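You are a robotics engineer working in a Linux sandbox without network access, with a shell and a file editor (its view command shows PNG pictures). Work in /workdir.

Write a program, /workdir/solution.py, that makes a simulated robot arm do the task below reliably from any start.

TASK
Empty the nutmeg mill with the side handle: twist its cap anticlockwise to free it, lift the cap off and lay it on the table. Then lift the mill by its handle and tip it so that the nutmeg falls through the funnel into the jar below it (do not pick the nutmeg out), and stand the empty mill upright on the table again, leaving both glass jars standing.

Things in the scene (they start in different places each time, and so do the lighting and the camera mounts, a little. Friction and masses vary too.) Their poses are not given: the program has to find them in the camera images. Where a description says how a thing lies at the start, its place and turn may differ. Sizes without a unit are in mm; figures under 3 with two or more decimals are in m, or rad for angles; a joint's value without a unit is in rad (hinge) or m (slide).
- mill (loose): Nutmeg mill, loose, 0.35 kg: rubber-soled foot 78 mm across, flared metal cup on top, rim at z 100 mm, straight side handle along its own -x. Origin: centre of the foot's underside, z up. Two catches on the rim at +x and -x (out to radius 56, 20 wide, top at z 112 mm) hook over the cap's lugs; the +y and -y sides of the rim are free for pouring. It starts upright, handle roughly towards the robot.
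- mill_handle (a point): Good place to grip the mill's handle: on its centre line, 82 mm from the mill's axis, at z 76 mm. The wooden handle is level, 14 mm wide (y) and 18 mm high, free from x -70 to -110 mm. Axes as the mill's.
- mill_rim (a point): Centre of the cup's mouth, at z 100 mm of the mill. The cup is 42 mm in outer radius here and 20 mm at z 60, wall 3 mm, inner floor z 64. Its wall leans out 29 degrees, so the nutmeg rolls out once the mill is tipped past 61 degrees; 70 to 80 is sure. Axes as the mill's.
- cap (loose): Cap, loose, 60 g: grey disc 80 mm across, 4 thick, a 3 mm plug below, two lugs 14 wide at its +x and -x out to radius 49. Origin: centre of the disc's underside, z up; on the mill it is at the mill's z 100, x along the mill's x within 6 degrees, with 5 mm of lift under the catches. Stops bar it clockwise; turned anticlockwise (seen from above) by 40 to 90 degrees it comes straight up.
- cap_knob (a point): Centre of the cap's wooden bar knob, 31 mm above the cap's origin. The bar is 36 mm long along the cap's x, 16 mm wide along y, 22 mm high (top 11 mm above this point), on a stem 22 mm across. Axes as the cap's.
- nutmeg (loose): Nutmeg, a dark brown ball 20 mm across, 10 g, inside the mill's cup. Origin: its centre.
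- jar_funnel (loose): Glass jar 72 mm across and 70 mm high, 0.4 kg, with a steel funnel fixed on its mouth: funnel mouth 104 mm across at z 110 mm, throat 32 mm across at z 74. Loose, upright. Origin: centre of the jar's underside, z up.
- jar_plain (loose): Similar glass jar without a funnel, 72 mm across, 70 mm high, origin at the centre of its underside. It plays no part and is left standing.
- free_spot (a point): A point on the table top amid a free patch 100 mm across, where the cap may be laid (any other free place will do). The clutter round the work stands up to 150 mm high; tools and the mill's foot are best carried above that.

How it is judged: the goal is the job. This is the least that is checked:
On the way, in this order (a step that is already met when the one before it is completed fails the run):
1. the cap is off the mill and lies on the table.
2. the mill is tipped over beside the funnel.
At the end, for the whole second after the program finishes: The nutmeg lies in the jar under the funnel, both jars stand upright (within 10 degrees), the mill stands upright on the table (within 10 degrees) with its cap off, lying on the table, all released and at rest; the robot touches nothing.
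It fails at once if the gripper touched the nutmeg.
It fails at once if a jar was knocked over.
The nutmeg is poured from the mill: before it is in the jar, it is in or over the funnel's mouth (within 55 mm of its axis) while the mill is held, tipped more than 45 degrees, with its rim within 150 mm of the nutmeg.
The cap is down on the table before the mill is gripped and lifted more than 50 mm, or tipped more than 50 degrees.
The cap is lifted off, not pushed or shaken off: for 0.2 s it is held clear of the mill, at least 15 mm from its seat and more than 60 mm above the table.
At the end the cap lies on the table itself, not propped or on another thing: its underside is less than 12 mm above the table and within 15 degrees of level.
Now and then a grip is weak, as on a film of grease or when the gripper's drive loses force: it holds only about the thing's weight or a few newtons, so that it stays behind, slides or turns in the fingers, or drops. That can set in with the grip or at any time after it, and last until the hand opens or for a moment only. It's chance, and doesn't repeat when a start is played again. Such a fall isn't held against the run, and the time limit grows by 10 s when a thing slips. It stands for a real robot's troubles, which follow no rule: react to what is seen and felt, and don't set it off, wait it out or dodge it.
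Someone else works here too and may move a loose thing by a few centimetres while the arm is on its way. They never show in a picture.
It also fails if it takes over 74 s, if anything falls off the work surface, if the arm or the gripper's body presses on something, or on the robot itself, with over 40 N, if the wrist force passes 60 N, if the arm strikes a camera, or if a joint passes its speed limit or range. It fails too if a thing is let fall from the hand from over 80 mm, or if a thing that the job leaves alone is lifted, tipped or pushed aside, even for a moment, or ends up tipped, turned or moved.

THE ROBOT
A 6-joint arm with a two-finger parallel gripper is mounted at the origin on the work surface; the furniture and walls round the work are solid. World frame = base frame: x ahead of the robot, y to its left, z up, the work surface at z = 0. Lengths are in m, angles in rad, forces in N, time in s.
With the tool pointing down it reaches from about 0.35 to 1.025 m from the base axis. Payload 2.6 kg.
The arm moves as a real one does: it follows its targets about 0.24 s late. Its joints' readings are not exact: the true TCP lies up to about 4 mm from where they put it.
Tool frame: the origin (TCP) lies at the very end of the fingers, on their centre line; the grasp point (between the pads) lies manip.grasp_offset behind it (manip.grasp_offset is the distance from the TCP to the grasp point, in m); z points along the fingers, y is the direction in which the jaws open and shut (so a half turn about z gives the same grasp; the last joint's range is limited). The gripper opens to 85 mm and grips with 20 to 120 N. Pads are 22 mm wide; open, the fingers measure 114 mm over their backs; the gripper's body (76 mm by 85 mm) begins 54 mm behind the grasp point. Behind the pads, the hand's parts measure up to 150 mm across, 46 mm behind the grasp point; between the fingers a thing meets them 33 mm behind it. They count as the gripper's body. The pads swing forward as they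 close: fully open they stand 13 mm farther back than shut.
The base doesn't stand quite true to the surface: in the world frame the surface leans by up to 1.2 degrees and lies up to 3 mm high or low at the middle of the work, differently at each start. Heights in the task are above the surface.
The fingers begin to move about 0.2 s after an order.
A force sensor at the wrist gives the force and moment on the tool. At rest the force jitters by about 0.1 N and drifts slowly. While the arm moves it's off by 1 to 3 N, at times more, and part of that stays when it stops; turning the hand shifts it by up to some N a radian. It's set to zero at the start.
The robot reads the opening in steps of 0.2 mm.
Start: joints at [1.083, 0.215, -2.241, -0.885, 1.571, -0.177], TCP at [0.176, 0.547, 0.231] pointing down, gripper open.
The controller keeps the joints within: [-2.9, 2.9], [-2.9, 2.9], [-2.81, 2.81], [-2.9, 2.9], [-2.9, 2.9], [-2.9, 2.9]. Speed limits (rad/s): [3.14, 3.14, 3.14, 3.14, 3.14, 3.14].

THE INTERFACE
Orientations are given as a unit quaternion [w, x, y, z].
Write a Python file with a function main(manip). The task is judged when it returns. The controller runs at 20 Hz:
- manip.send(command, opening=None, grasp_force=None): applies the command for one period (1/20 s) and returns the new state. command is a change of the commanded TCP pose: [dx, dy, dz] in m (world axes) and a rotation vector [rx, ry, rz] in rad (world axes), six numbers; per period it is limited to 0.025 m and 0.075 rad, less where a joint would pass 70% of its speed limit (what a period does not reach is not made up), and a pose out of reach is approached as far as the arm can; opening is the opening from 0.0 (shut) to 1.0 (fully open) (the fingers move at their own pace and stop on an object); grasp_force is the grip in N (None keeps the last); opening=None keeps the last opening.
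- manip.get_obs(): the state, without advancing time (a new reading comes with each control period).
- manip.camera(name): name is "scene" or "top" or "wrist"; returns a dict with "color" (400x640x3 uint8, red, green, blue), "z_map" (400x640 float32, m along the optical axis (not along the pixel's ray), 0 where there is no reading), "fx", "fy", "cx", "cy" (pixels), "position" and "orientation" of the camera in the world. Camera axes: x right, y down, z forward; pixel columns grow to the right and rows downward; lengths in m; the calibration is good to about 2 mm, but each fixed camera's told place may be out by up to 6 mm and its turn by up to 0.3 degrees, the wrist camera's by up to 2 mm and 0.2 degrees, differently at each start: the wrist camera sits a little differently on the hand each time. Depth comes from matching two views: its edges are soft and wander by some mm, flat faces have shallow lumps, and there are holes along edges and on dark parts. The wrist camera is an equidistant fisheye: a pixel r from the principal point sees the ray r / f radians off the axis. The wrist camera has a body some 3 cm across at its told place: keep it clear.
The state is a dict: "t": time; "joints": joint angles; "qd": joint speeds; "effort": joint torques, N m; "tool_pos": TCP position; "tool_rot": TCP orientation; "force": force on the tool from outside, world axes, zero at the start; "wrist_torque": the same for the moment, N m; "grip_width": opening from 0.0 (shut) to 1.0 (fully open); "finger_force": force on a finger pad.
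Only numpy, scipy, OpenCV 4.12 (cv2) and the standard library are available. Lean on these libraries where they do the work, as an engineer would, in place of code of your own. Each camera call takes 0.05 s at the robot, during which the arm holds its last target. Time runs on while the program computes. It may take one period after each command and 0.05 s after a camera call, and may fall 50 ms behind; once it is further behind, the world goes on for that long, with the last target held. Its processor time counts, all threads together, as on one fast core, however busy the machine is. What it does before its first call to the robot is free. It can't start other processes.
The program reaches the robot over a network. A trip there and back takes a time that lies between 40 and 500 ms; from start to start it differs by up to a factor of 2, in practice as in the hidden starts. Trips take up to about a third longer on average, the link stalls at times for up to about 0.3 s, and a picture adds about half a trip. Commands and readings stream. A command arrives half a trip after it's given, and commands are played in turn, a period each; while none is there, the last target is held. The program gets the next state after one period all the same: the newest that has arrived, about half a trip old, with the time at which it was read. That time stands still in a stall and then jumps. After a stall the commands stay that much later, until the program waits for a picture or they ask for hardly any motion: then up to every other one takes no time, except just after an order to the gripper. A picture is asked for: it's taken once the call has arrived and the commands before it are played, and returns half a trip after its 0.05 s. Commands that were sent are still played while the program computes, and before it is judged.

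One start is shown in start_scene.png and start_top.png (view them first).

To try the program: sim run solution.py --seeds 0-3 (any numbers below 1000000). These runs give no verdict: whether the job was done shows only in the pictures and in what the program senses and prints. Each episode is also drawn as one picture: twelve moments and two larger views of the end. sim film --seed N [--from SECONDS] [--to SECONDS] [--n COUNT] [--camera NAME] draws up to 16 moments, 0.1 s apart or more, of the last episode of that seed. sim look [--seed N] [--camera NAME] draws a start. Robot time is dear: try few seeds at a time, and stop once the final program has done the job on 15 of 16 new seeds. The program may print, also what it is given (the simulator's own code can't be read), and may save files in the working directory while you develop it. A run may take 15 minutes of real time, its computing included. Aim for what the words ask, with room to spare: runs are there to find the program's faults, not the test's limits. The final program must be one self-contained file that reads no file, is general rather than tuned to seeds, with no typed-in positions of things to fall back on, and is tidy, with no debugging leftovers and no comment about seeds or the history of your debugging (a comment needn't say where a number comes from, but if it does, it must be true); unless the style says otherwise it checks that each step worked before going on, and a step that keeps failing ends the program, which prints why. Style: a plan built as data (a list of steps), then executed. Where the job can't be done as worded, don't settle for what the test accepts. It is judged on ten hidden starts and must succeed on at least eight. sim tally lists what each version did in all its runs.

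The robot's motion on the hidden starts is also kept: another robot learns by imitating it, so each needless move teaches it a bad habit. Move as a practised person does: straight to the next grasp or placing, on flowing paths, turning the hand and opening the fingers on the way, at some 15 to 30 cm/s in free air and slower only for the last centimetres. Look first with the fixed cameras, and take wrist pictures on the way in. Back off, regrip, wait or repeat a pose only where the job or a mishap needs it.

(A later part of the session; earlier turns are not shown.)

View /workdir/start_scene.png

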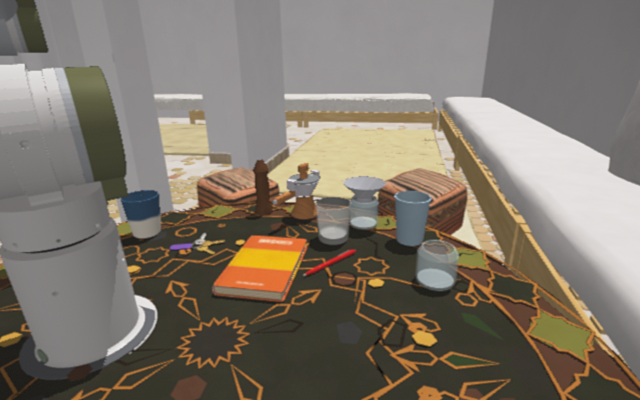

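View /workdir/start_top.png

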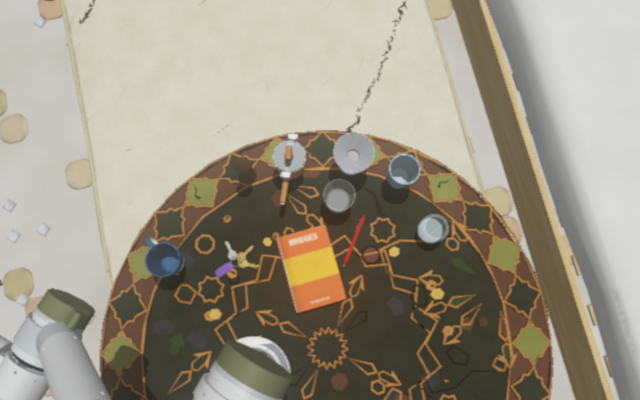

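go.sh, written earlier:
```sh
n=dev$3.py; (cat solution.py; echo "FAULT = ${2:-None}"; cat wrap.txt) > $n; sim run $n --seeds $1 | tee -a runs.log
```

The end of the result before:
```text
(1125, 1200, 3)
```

```bash
cd /workdir && sim run solution.py --seeds 104-109 2>&1 | tee -a final.log | grep -vE '^ +[0-9.]+ s  (survey|reach over|grip the|twist|lift the|carry|lay|aim|pour|stand|confirm)'
cat > ends.py <<'E'
import sys,glob,cv2,numpy as np
rows=[]
for s in sys.argv[1:]:
    f=sorted(glob.glob(f'pics/film_*_{s}.png'),key=lambda p:int(p.split('_')[1]))[-1]
    im=cv2.imread(f)[675:]
    cv2.putText(im,s,(10,60),0,1,(0,0,255),2); rows.append(im)
cv2.imwrite('a.png',np.vstack(rows))
E
python3 ends.py 100 101 102
```

View /workdir/a.png

```text
seed 104: ran (27.36 s, 0.35 s of it while the program computed)
  peaks (forces smoothed over 0.04 s; joint_speed as a share of its limit): {'wrist_N': 5.24, 'joint_speed': 0.4}
  printed:
             the grip is weak: gripping again
             the nutmeg is in the jar
    Done.
seed 105: ran (27.35 s, 0.24 s of it while the program computed)
  peaks (forces smoothed over 0.04 s; joint_speed as a share of its limit): {'wrist_N': 8.31, 'joint_speed': 0.35}
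  printed:
             the nutmeg is in the jar
    Done.
seed 106: ran (28.18 s, 0.12 s of it while the program computed)
  peaks (forces smoothed over 0.04 s; joint_speed as a share of its limit): {'wrist_N': 8.55, 'joint_speed': 0.39}
  printed:
             the nutmeg is in the jar
    Done.
seed 107: ran (26.02 s, 0.46 s of it while the program computed)
  peaks (forces smoothed over 0.04 s; joint_speed as a share of its limit): {'wrist_N': 7.67, 'joint_speed': 0.36}
  printed:
             the nutmeg is in the jar
    Done.
seed 108: ran (27.92 s, 0.17 s of it while the program computed)
  peaks (forces smoothed over 0.04 s; joint_speed as a share of its limit): {'wrist_N': 10.07, 'joint_speed': 0.4}; upsets: ['jar_funnel was moved 27 mm at 17.2 s']
  printed:
             the nutmeg is in the jar
    Done.
seed 109: ran (29.12 s, 0.17 s of it while the program computed)
  peaks (forces smoothed over 0.04 s; joint_speed as a share of its limit): {'wrist_N': 10.07, 'joint_speed': 0.41}
  printed:
             the nutmeg is in the jar
    Done.
seed 104 drawn, picture: /workdir/pics/film_47_104.png
seed 105 drawn, picture: /workdir/pics/film_47_105.png
seed 106 drawn, picture: /workdir/pics/film_47_106.png
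seed 107 drawn, picture: /workdir/pics/film_47_107.png
seed 108 drawn, picture: /workdir/pics/film_47_108.png
seed 109 drawn, picture: /workdir/pics/film_47_109.png
6 run
```

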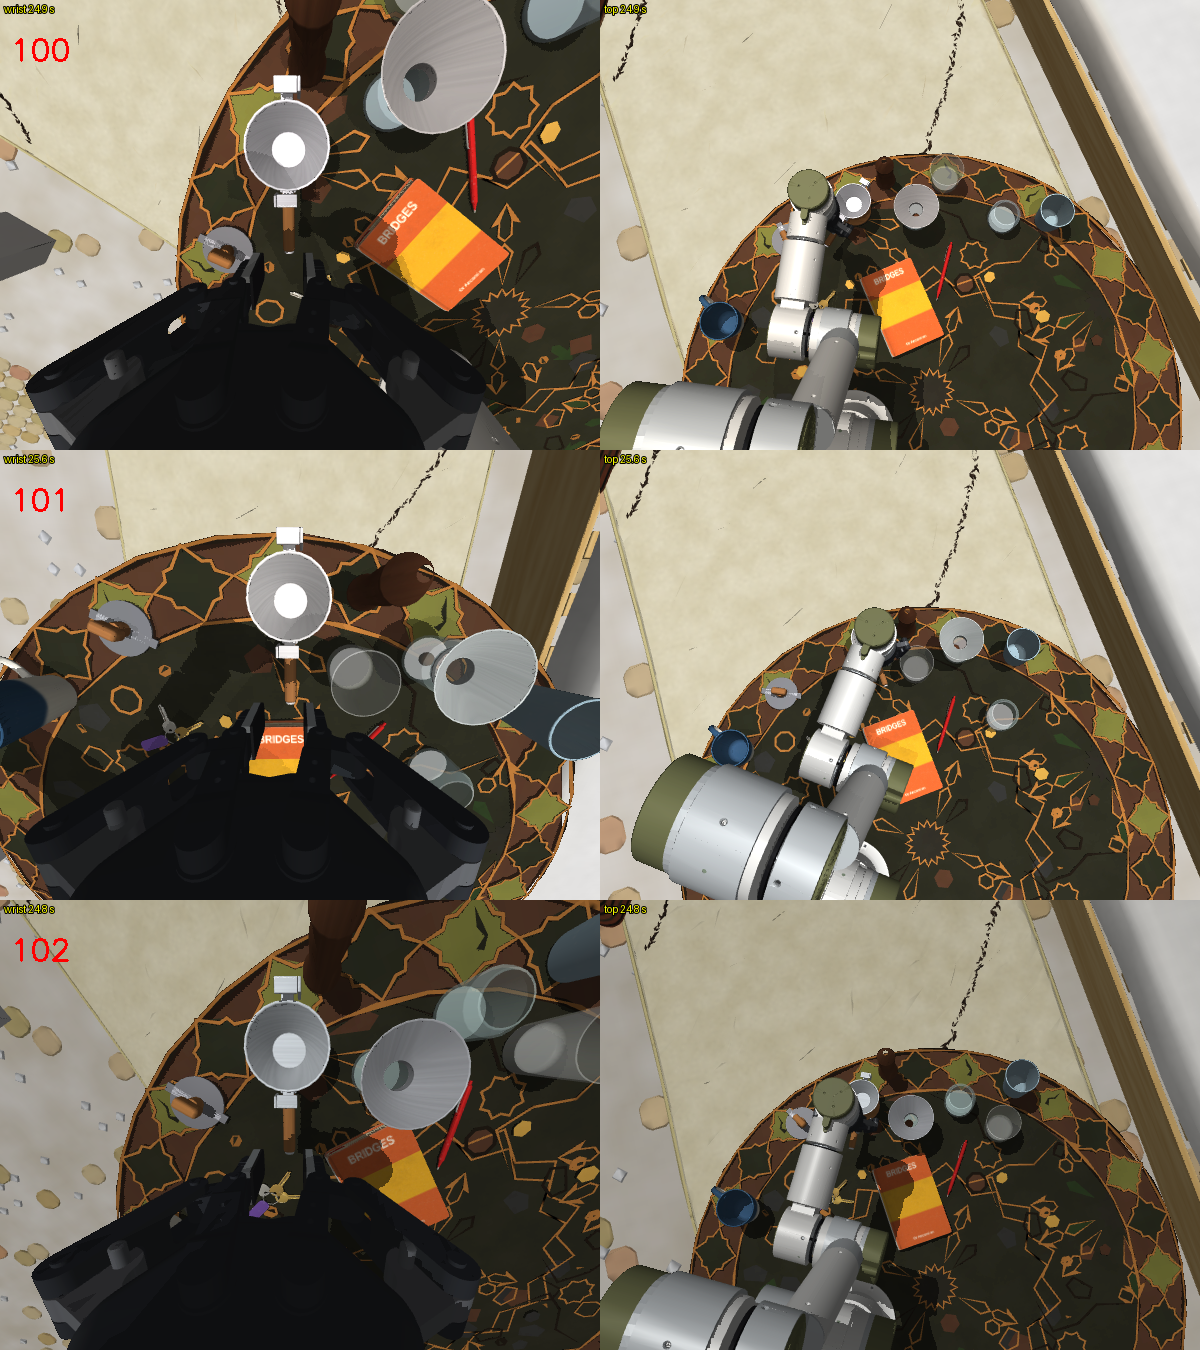

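```bash
cd /workdir && sim run solution.py --seeds 110-115 2>&1 | tee -a final.log | grep -vE '^ +[0-9.]+ s  (survey|reach over|grip the|twist|lift the|carry|lay|aim|pour|stand|confirm)'; python3 ends.py 104 105 106; cp a.png e1.png; python3 ends.py 107 108 109; cp a.png e2.png
```

View /workdir/e1.png

View /workdir/e2.png

```text
seed 110: ran (25.76 s, 0.24 s of it while the program computed)
  peaks (forces smoothed over 0.04 s; joint_speed as a share of its limit): {'wrist_N': 9.32, 'joint_speed': 0.43}
  printed:
             the nutmeg is in the jar
    Done.
seed 111: ran (26.94 s, 0.28 s of it while the program computed)
  peaks (forces smoothed over 0.04 s; joint_speed as a share of its limit): {'wrist_N': 8.59, 'joint_speed': 0.36}
  printed:
             the nutmeg is in the jar
    Done.
seed 112: ran (27.11 s, 0.22 s of it while the program computed)
  peaks (forces smoothed over 0.04 s; joint_speed as a share of its limit): {'wrist_N': 7.45, 'joint_speed': 0.41}
  printed:
             the nutmeg is in the jar
    Done.
seed 113: ran (27.66 s, 0.39 s of it while the program computed)
  peaks (forces smoothed over 0.04 s; joint_speed as a share of its limit): {'wrist_N': 8.68, 'joint_speed': 0.39}
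  printed:
             failed: the cap does not show under the hand
             the nutmeg is in the jar
    Done.
seed 114: ran (27.11 s, 0.34 s of it while the program computed)
  peaks (forces smoothed over 0.04 s; joint_speed as a share of its limit): {'wrist_N': 9.27, 'joint_speed': 0.4}
  printed:
             the nutmeg is in the jar
    Done.
seed 115: ran (31.52 s, 0.27 s of it while the program computed)
  peaks (forces smoothed over 0.04 s; joint_speed as a share of its limit): {'wrist_N': 47.84, 'joint_speed': 0.35}
  printed:
             failed: the fingers met something on the way down
             the nutmeg is in the jar
    Done.
seed 110 drawn, picture: /workdir/pics/film_53_110.png
seed 111 drawn, picture: /workdir/pics/film_53_111.png
seed 112 drawn, picture: /workdir/pics/film_53_112.png
seed 113 drawn, picture: /workdir/pics/film_53_113.png
seed 114 drawn, picture: /workdir/pics/film_53_114.png
seed 115 drawn, picture: /workdir/pics/film_53_115.png
6 run
```

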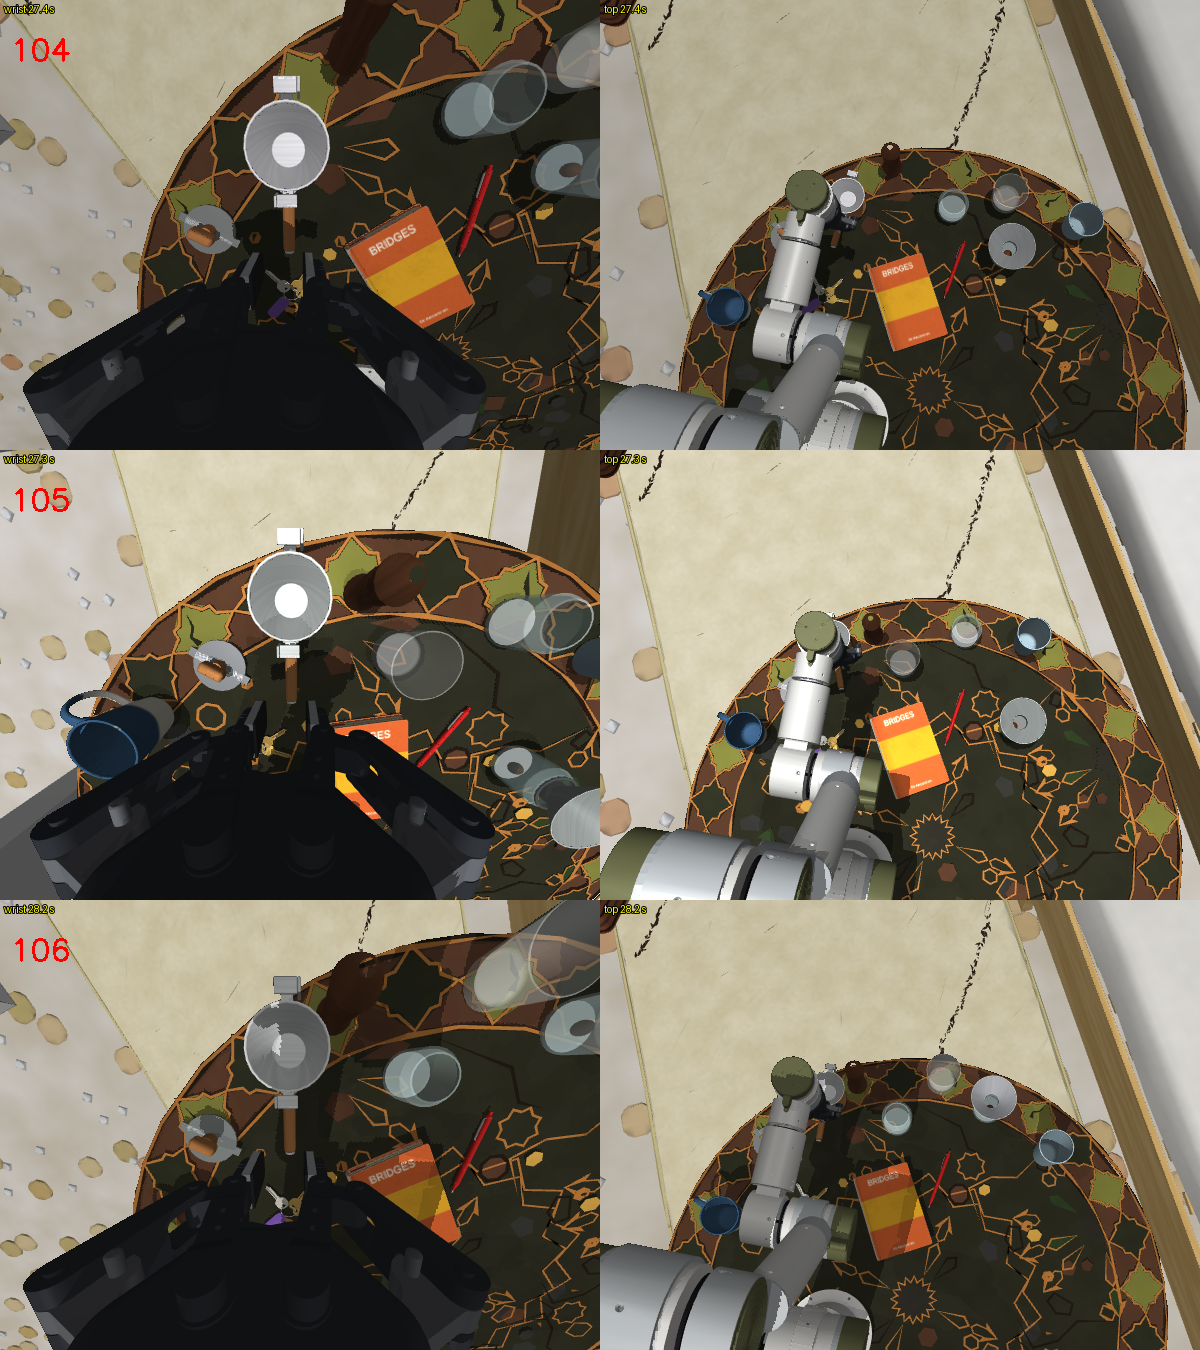

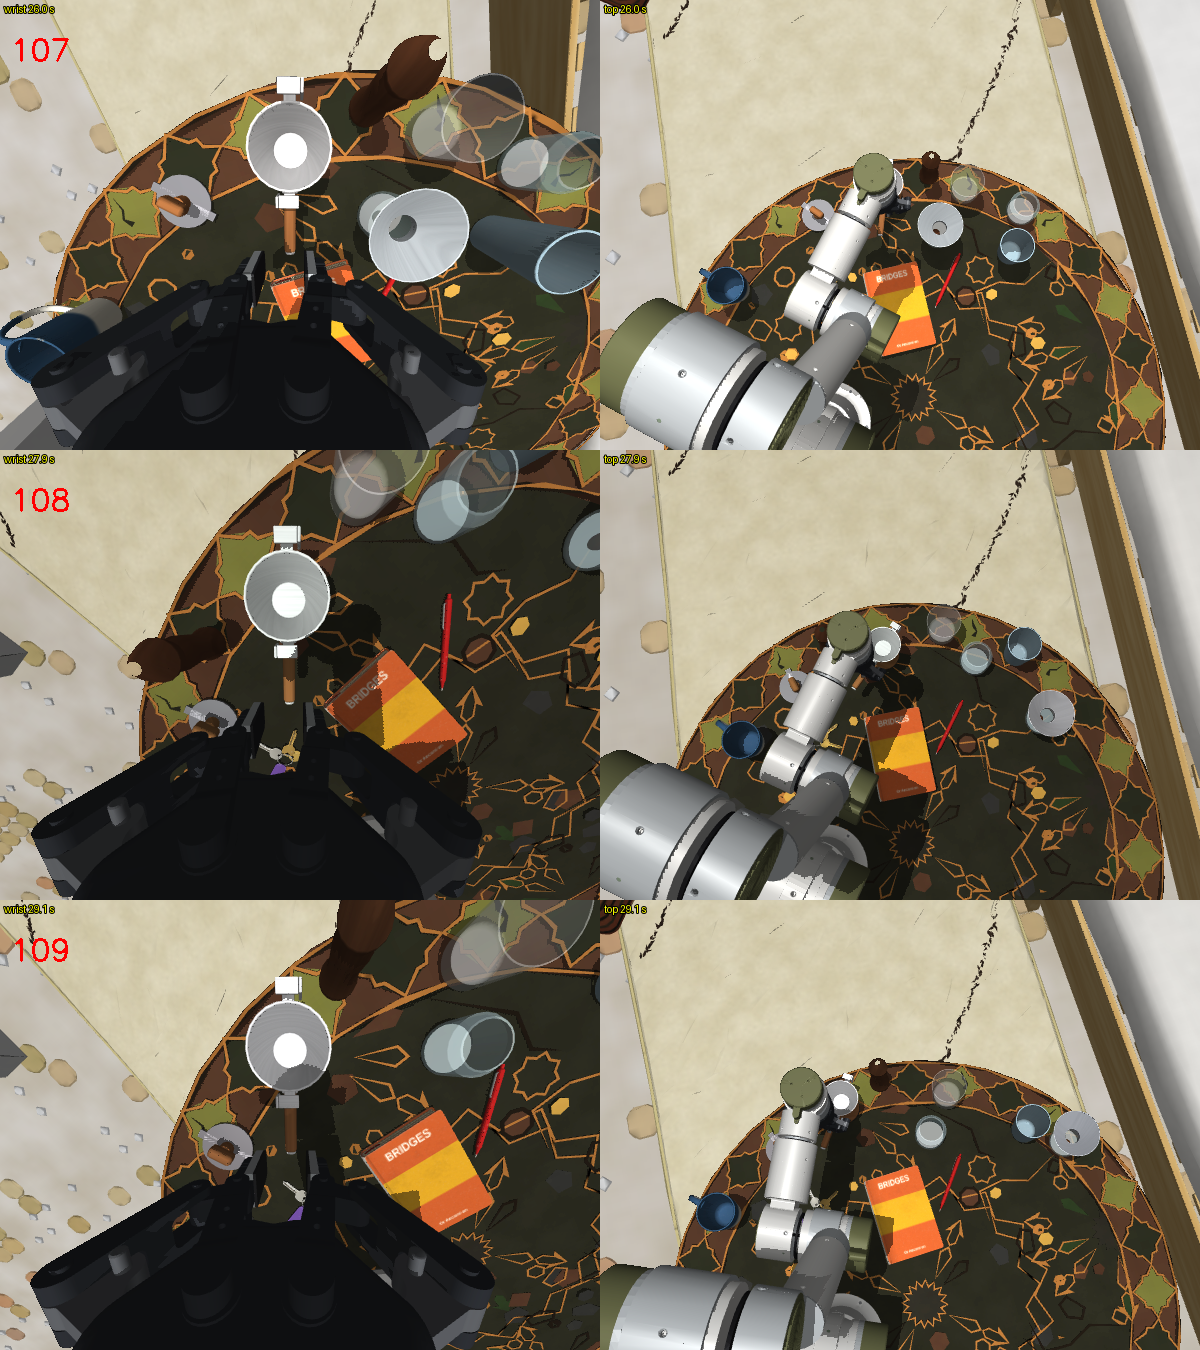

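```bash
cd /workdir && grep -A28 '^seed 113: ran' final.log; grep -A28 '^seed 115: ran' final.log; sim tally | tail -3; cat go.sh; cat wrap.txt; cat show.py; cat ed.py
```

View /workdir/pics/film_53_115.png

```text
seed 113: ran (27.66 s, 0.39 s of it while the program computed)
  peaks (forces smoothed over 0.04 s; joint_speed as a share of its limit): {'wrist_N': 8.68, 'joint_speed': 0.39}
  printed:
      0.0 s  survey
      0.2 s  reach over the knob
      3.5 s  grip the knob
             failed: the cap does not show under the hand
      3.9 s  reach over the knob
      4.5 s  grip the knob
      6.0 s  twist the cap
      7.3 s  lift the cap
      8.2 s  carry the cap
      9.4 s  lay the cap down
     11.9 s  reach over the handle
     13.0 s  grip the handle
     15.2 s  lift the mill
     16.3 s  carry it to the funnel
     18.4 s  aim
     19.0 s  pour
     20.6 s  carry it back
     23.2 s  stand it down
     25.6 s  confirm
             the nutmeg is in the jar
    Done.
seed 114: ran (27.11 s, 0.34 s of it while the program computed)
  peaks (forces smoothed over 0.04 s; joint_speed as a share of its limit): {'wrist_N': 9.27, 'joint_speed': 0.4}
  printed:
      0.0 s  survey
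      0.3 s  reach over the knob
seed 115: ran (31.52 s, 0.27 s of it while the program computed)
  peaks (forces smoothed over 0.04 s; joint_speed as a share of its limit): {'wrist_N': 47.84, 'joint_speed': 0.35}
  printed:
      0.0 s  survey
      0.3 s  reach over the knob
      3.6 s  grip the knob
      5.4 s  twist the cap
      7.4 s  lift the cap
      8.3 s  carry the cap
      9.4 s  lay the cap down
     11.8 s  reach over the handle
     12.8 s  grip the handle
             failed: the fingers met something on the way down
     15.2 s  reach over the handle
     15.6 s  grip the handle
     17.5 s  lift the mill
     18.6 s  carry it to the funnel
     20.5 s  aim
     23.2 s  pour
     24.9 s  carry it back
     27.0 s  stand it down
     29.4 s  confirm
             the nutmeg is in the jar
    Done.
seed 110 drawn, picture: /workdir/pics/film_53_110.png
seed 111 drawn, picture: /workdir/pics/film_53_111.png
seed 112 drawn, picture: /workdir/pics/film_53_112.png
seed 113 drawn, picture: /workdir/pics/film_53_113.png
seed 114 drawn, picture: /workdir/pics/film_53_114.png
version 15, devb.py: 1 runs, on seeds 20; peak wrist force 18 N, highest fall 48 mm, largest shift of a thing to be left alone 0 mm
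version 16, dev.py: 2 runs, on seeds 4,19; peak wrist force 10 N, highest fall 49 mm, largest shift of a thing to be left alone 0 mm
version 17, solution.py as it stands: 16 runs, on seeds 100-115; peak wrist force 48 N, highest fall 60 mm, largest shift of a thing to be left alone 0 mm
n=dev$3.py; (cat solution.py; echo "FAULT = ${2:-None}"; cat wrap.txt) > $n; sim run $n --seeds $1 | tee -a runs.log


_main = main
def main(manip):
    import pickle, time, traceback
    jobs = []
    init = Job.__init__
    def patched(s, m): init(s, m); jobs.append(s)
    Job.__init__ = patched
    cur = {"name": None, "n": 0, "done": False}
    for i, st in enumerate(PLAN):
        def run(job, st=st):
            cur["name"], cur["n"] = st.name, 0
            st.run(job)
        PLAN[i] = st._replace(run=run)
    class Rec:
        grasp_offset = manip.grasp_offset
        log, pics, track, left = [], [], [], 0
        def get_obs(s): return s.mask(manip.get_obs())
        def mask(s, o):
            return dict(o, finger_force=107.0) if s.left and len(FAULT) > 5 and o["grip_width"] > .1 else o
        def send(s, c, opening=None, grasp_force=None):
            cur["n"] += 1
            if FAULT and not cur["done"] and (cur["name"], cur["n"]) == FAULT[:2]:
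                cur["done"], s.left = True, FAULT[2]; print("INJECT", FAULT, manip.get_obs()["t"])
            if s.left and opening == 0:
                s.left -= 1; opening, grasp_force = FAULT[3], FAULT[4]
            elif opening: s.left = 0
            o = manip.send(c, opening=opening, grasp_force=grasp_force); s.log.append((c, opening, o)); o = s.mask(o)
            j = jobs[0]; s.track.append((cur["name"], j.held and j.held.__name__, j.grip, j.arm.level))
            return o
        def camera(s, n):
            c = manip.camera(n); s.pics.append((n, c, manip.get_obs())); return c
    r = Rec()
    try:
        _main(r)
    except Exception:
        print(traceback.format_exc())
    print("end", manip.get_obs()["t"])
    r.camera("scene"); r.camera("top")
    f = "data/r_%d.pkl" % (time.time() * 1000 % 1e9); print(f)
    pickle.dump((r.log, r.pics), open(f, "wb")); j = jobs[0]
    pickle.dump((r.track, j.clutter.fine, j.arm.lean, j.mill_xy, j.mill_yaw, j.cap, j.funnel), open(f.replace("r_", "k_"), "wb"))
from u import *
import sys
log,pics=pickle.load(open(sys.argv[1],'rb'))
ims=[]
for n,c,o in pics[3:]:
    im=c['color'][...,::-1].copy();cv2.putText(im,'%s %.1f'%(n,o['t']),(5,20),0,.7,(0,255,255),2);ims.append(cv2.resize(im,(533,333)))
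while len(ims)%3:ims.append(ims[0]*0)
cv2.imwrite('a.png',np.vstack([np.hstack(ims[i:i+3]) for i in range(0,len(ims),3)]))
if len(sys.argv)>2:
  for c,op,o in log[::int(sys.argv[4])]:
    if float(sys.argv[2])<=o['t']<=float(sys.argv[3]):
        T=rot(o['tool_rot']).inv();print('%.2f'%o['t'],(o['tool_pos']*1e3).round(1),'F',o['force'].round(1),'Tq',T.apply(o['wrist_torque']).round(2),'gap %.1f'%(o['grip_width']*85),'ff %.1f'%o['finger_force'],op)
s=open('solution.py').read()
def rep(a,b):
    global s
    assert s.count(a)==1,(s.count(a),a)
    s=s.replace(a,b)
def between(a,b,new):
    global s
    i=s.index(a);j=s.index(b,i) if b else len(s)
    s=s[:i]+new+s[j:]
def save(): open('solution.py','w').write(s)
```

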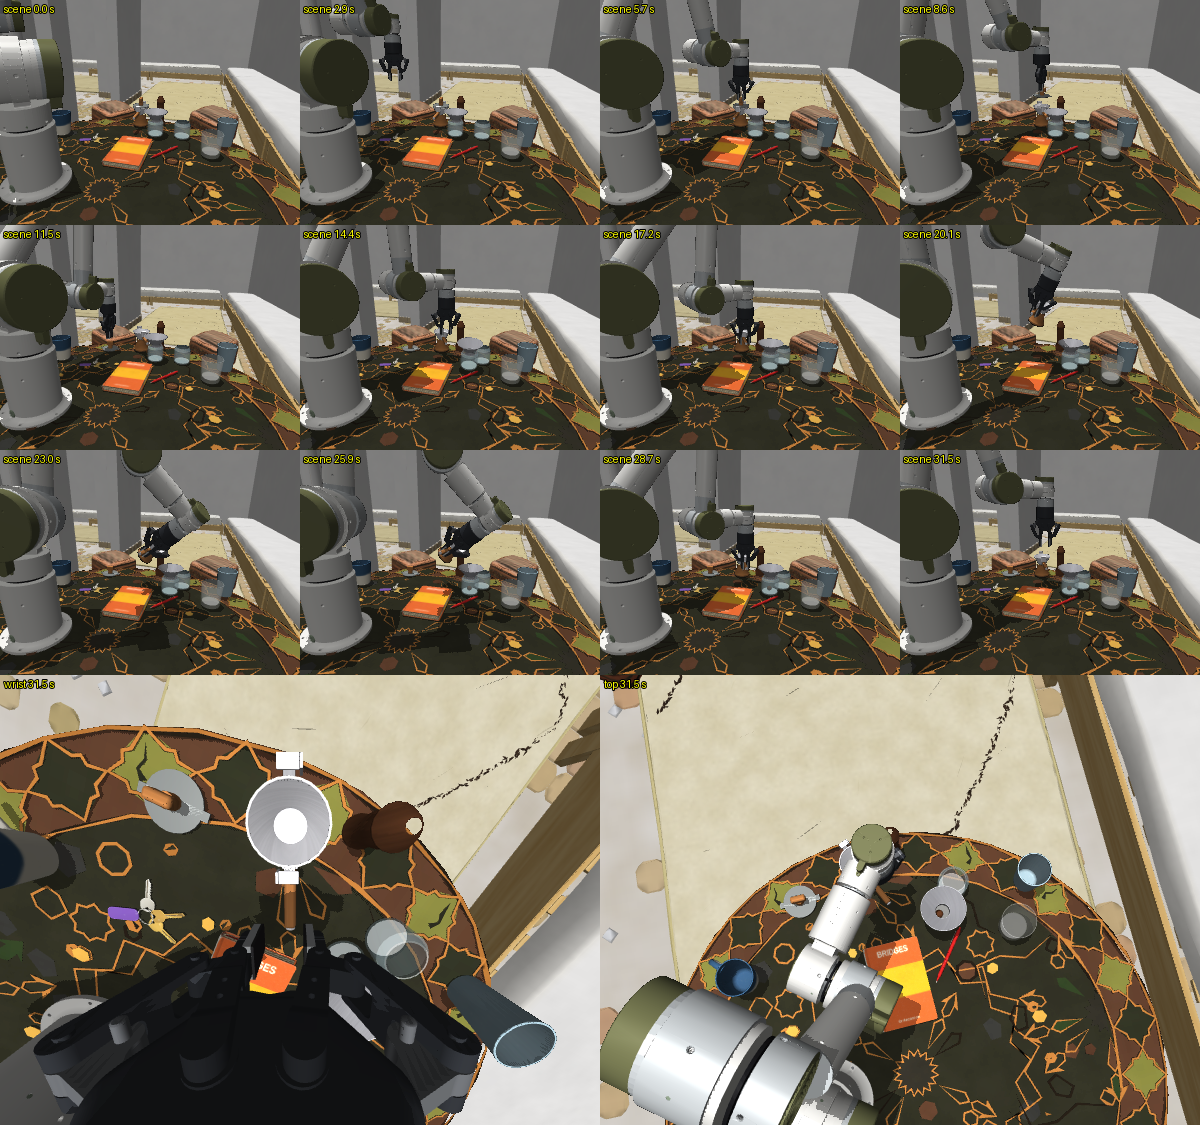

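```bash
cd /workdir && sim film --seed 115 --from 12.6 --to 15.0 --n 12 --camera wrist; sim film --seed 115 --from 12.6 --to 15.0 --n 12 --camera scene; sim look --seed 115 --camera top
```

```text
picture: /workdir/pics/part_6_115.png
picture: /workdir/pics/part_7_115.png
picture: /workdir/pics/look_14.png
```

View /workdir/pics/part_6_115.png

View /workdir/pics/part_7_115.png

View /workdir/pics/look_14.png

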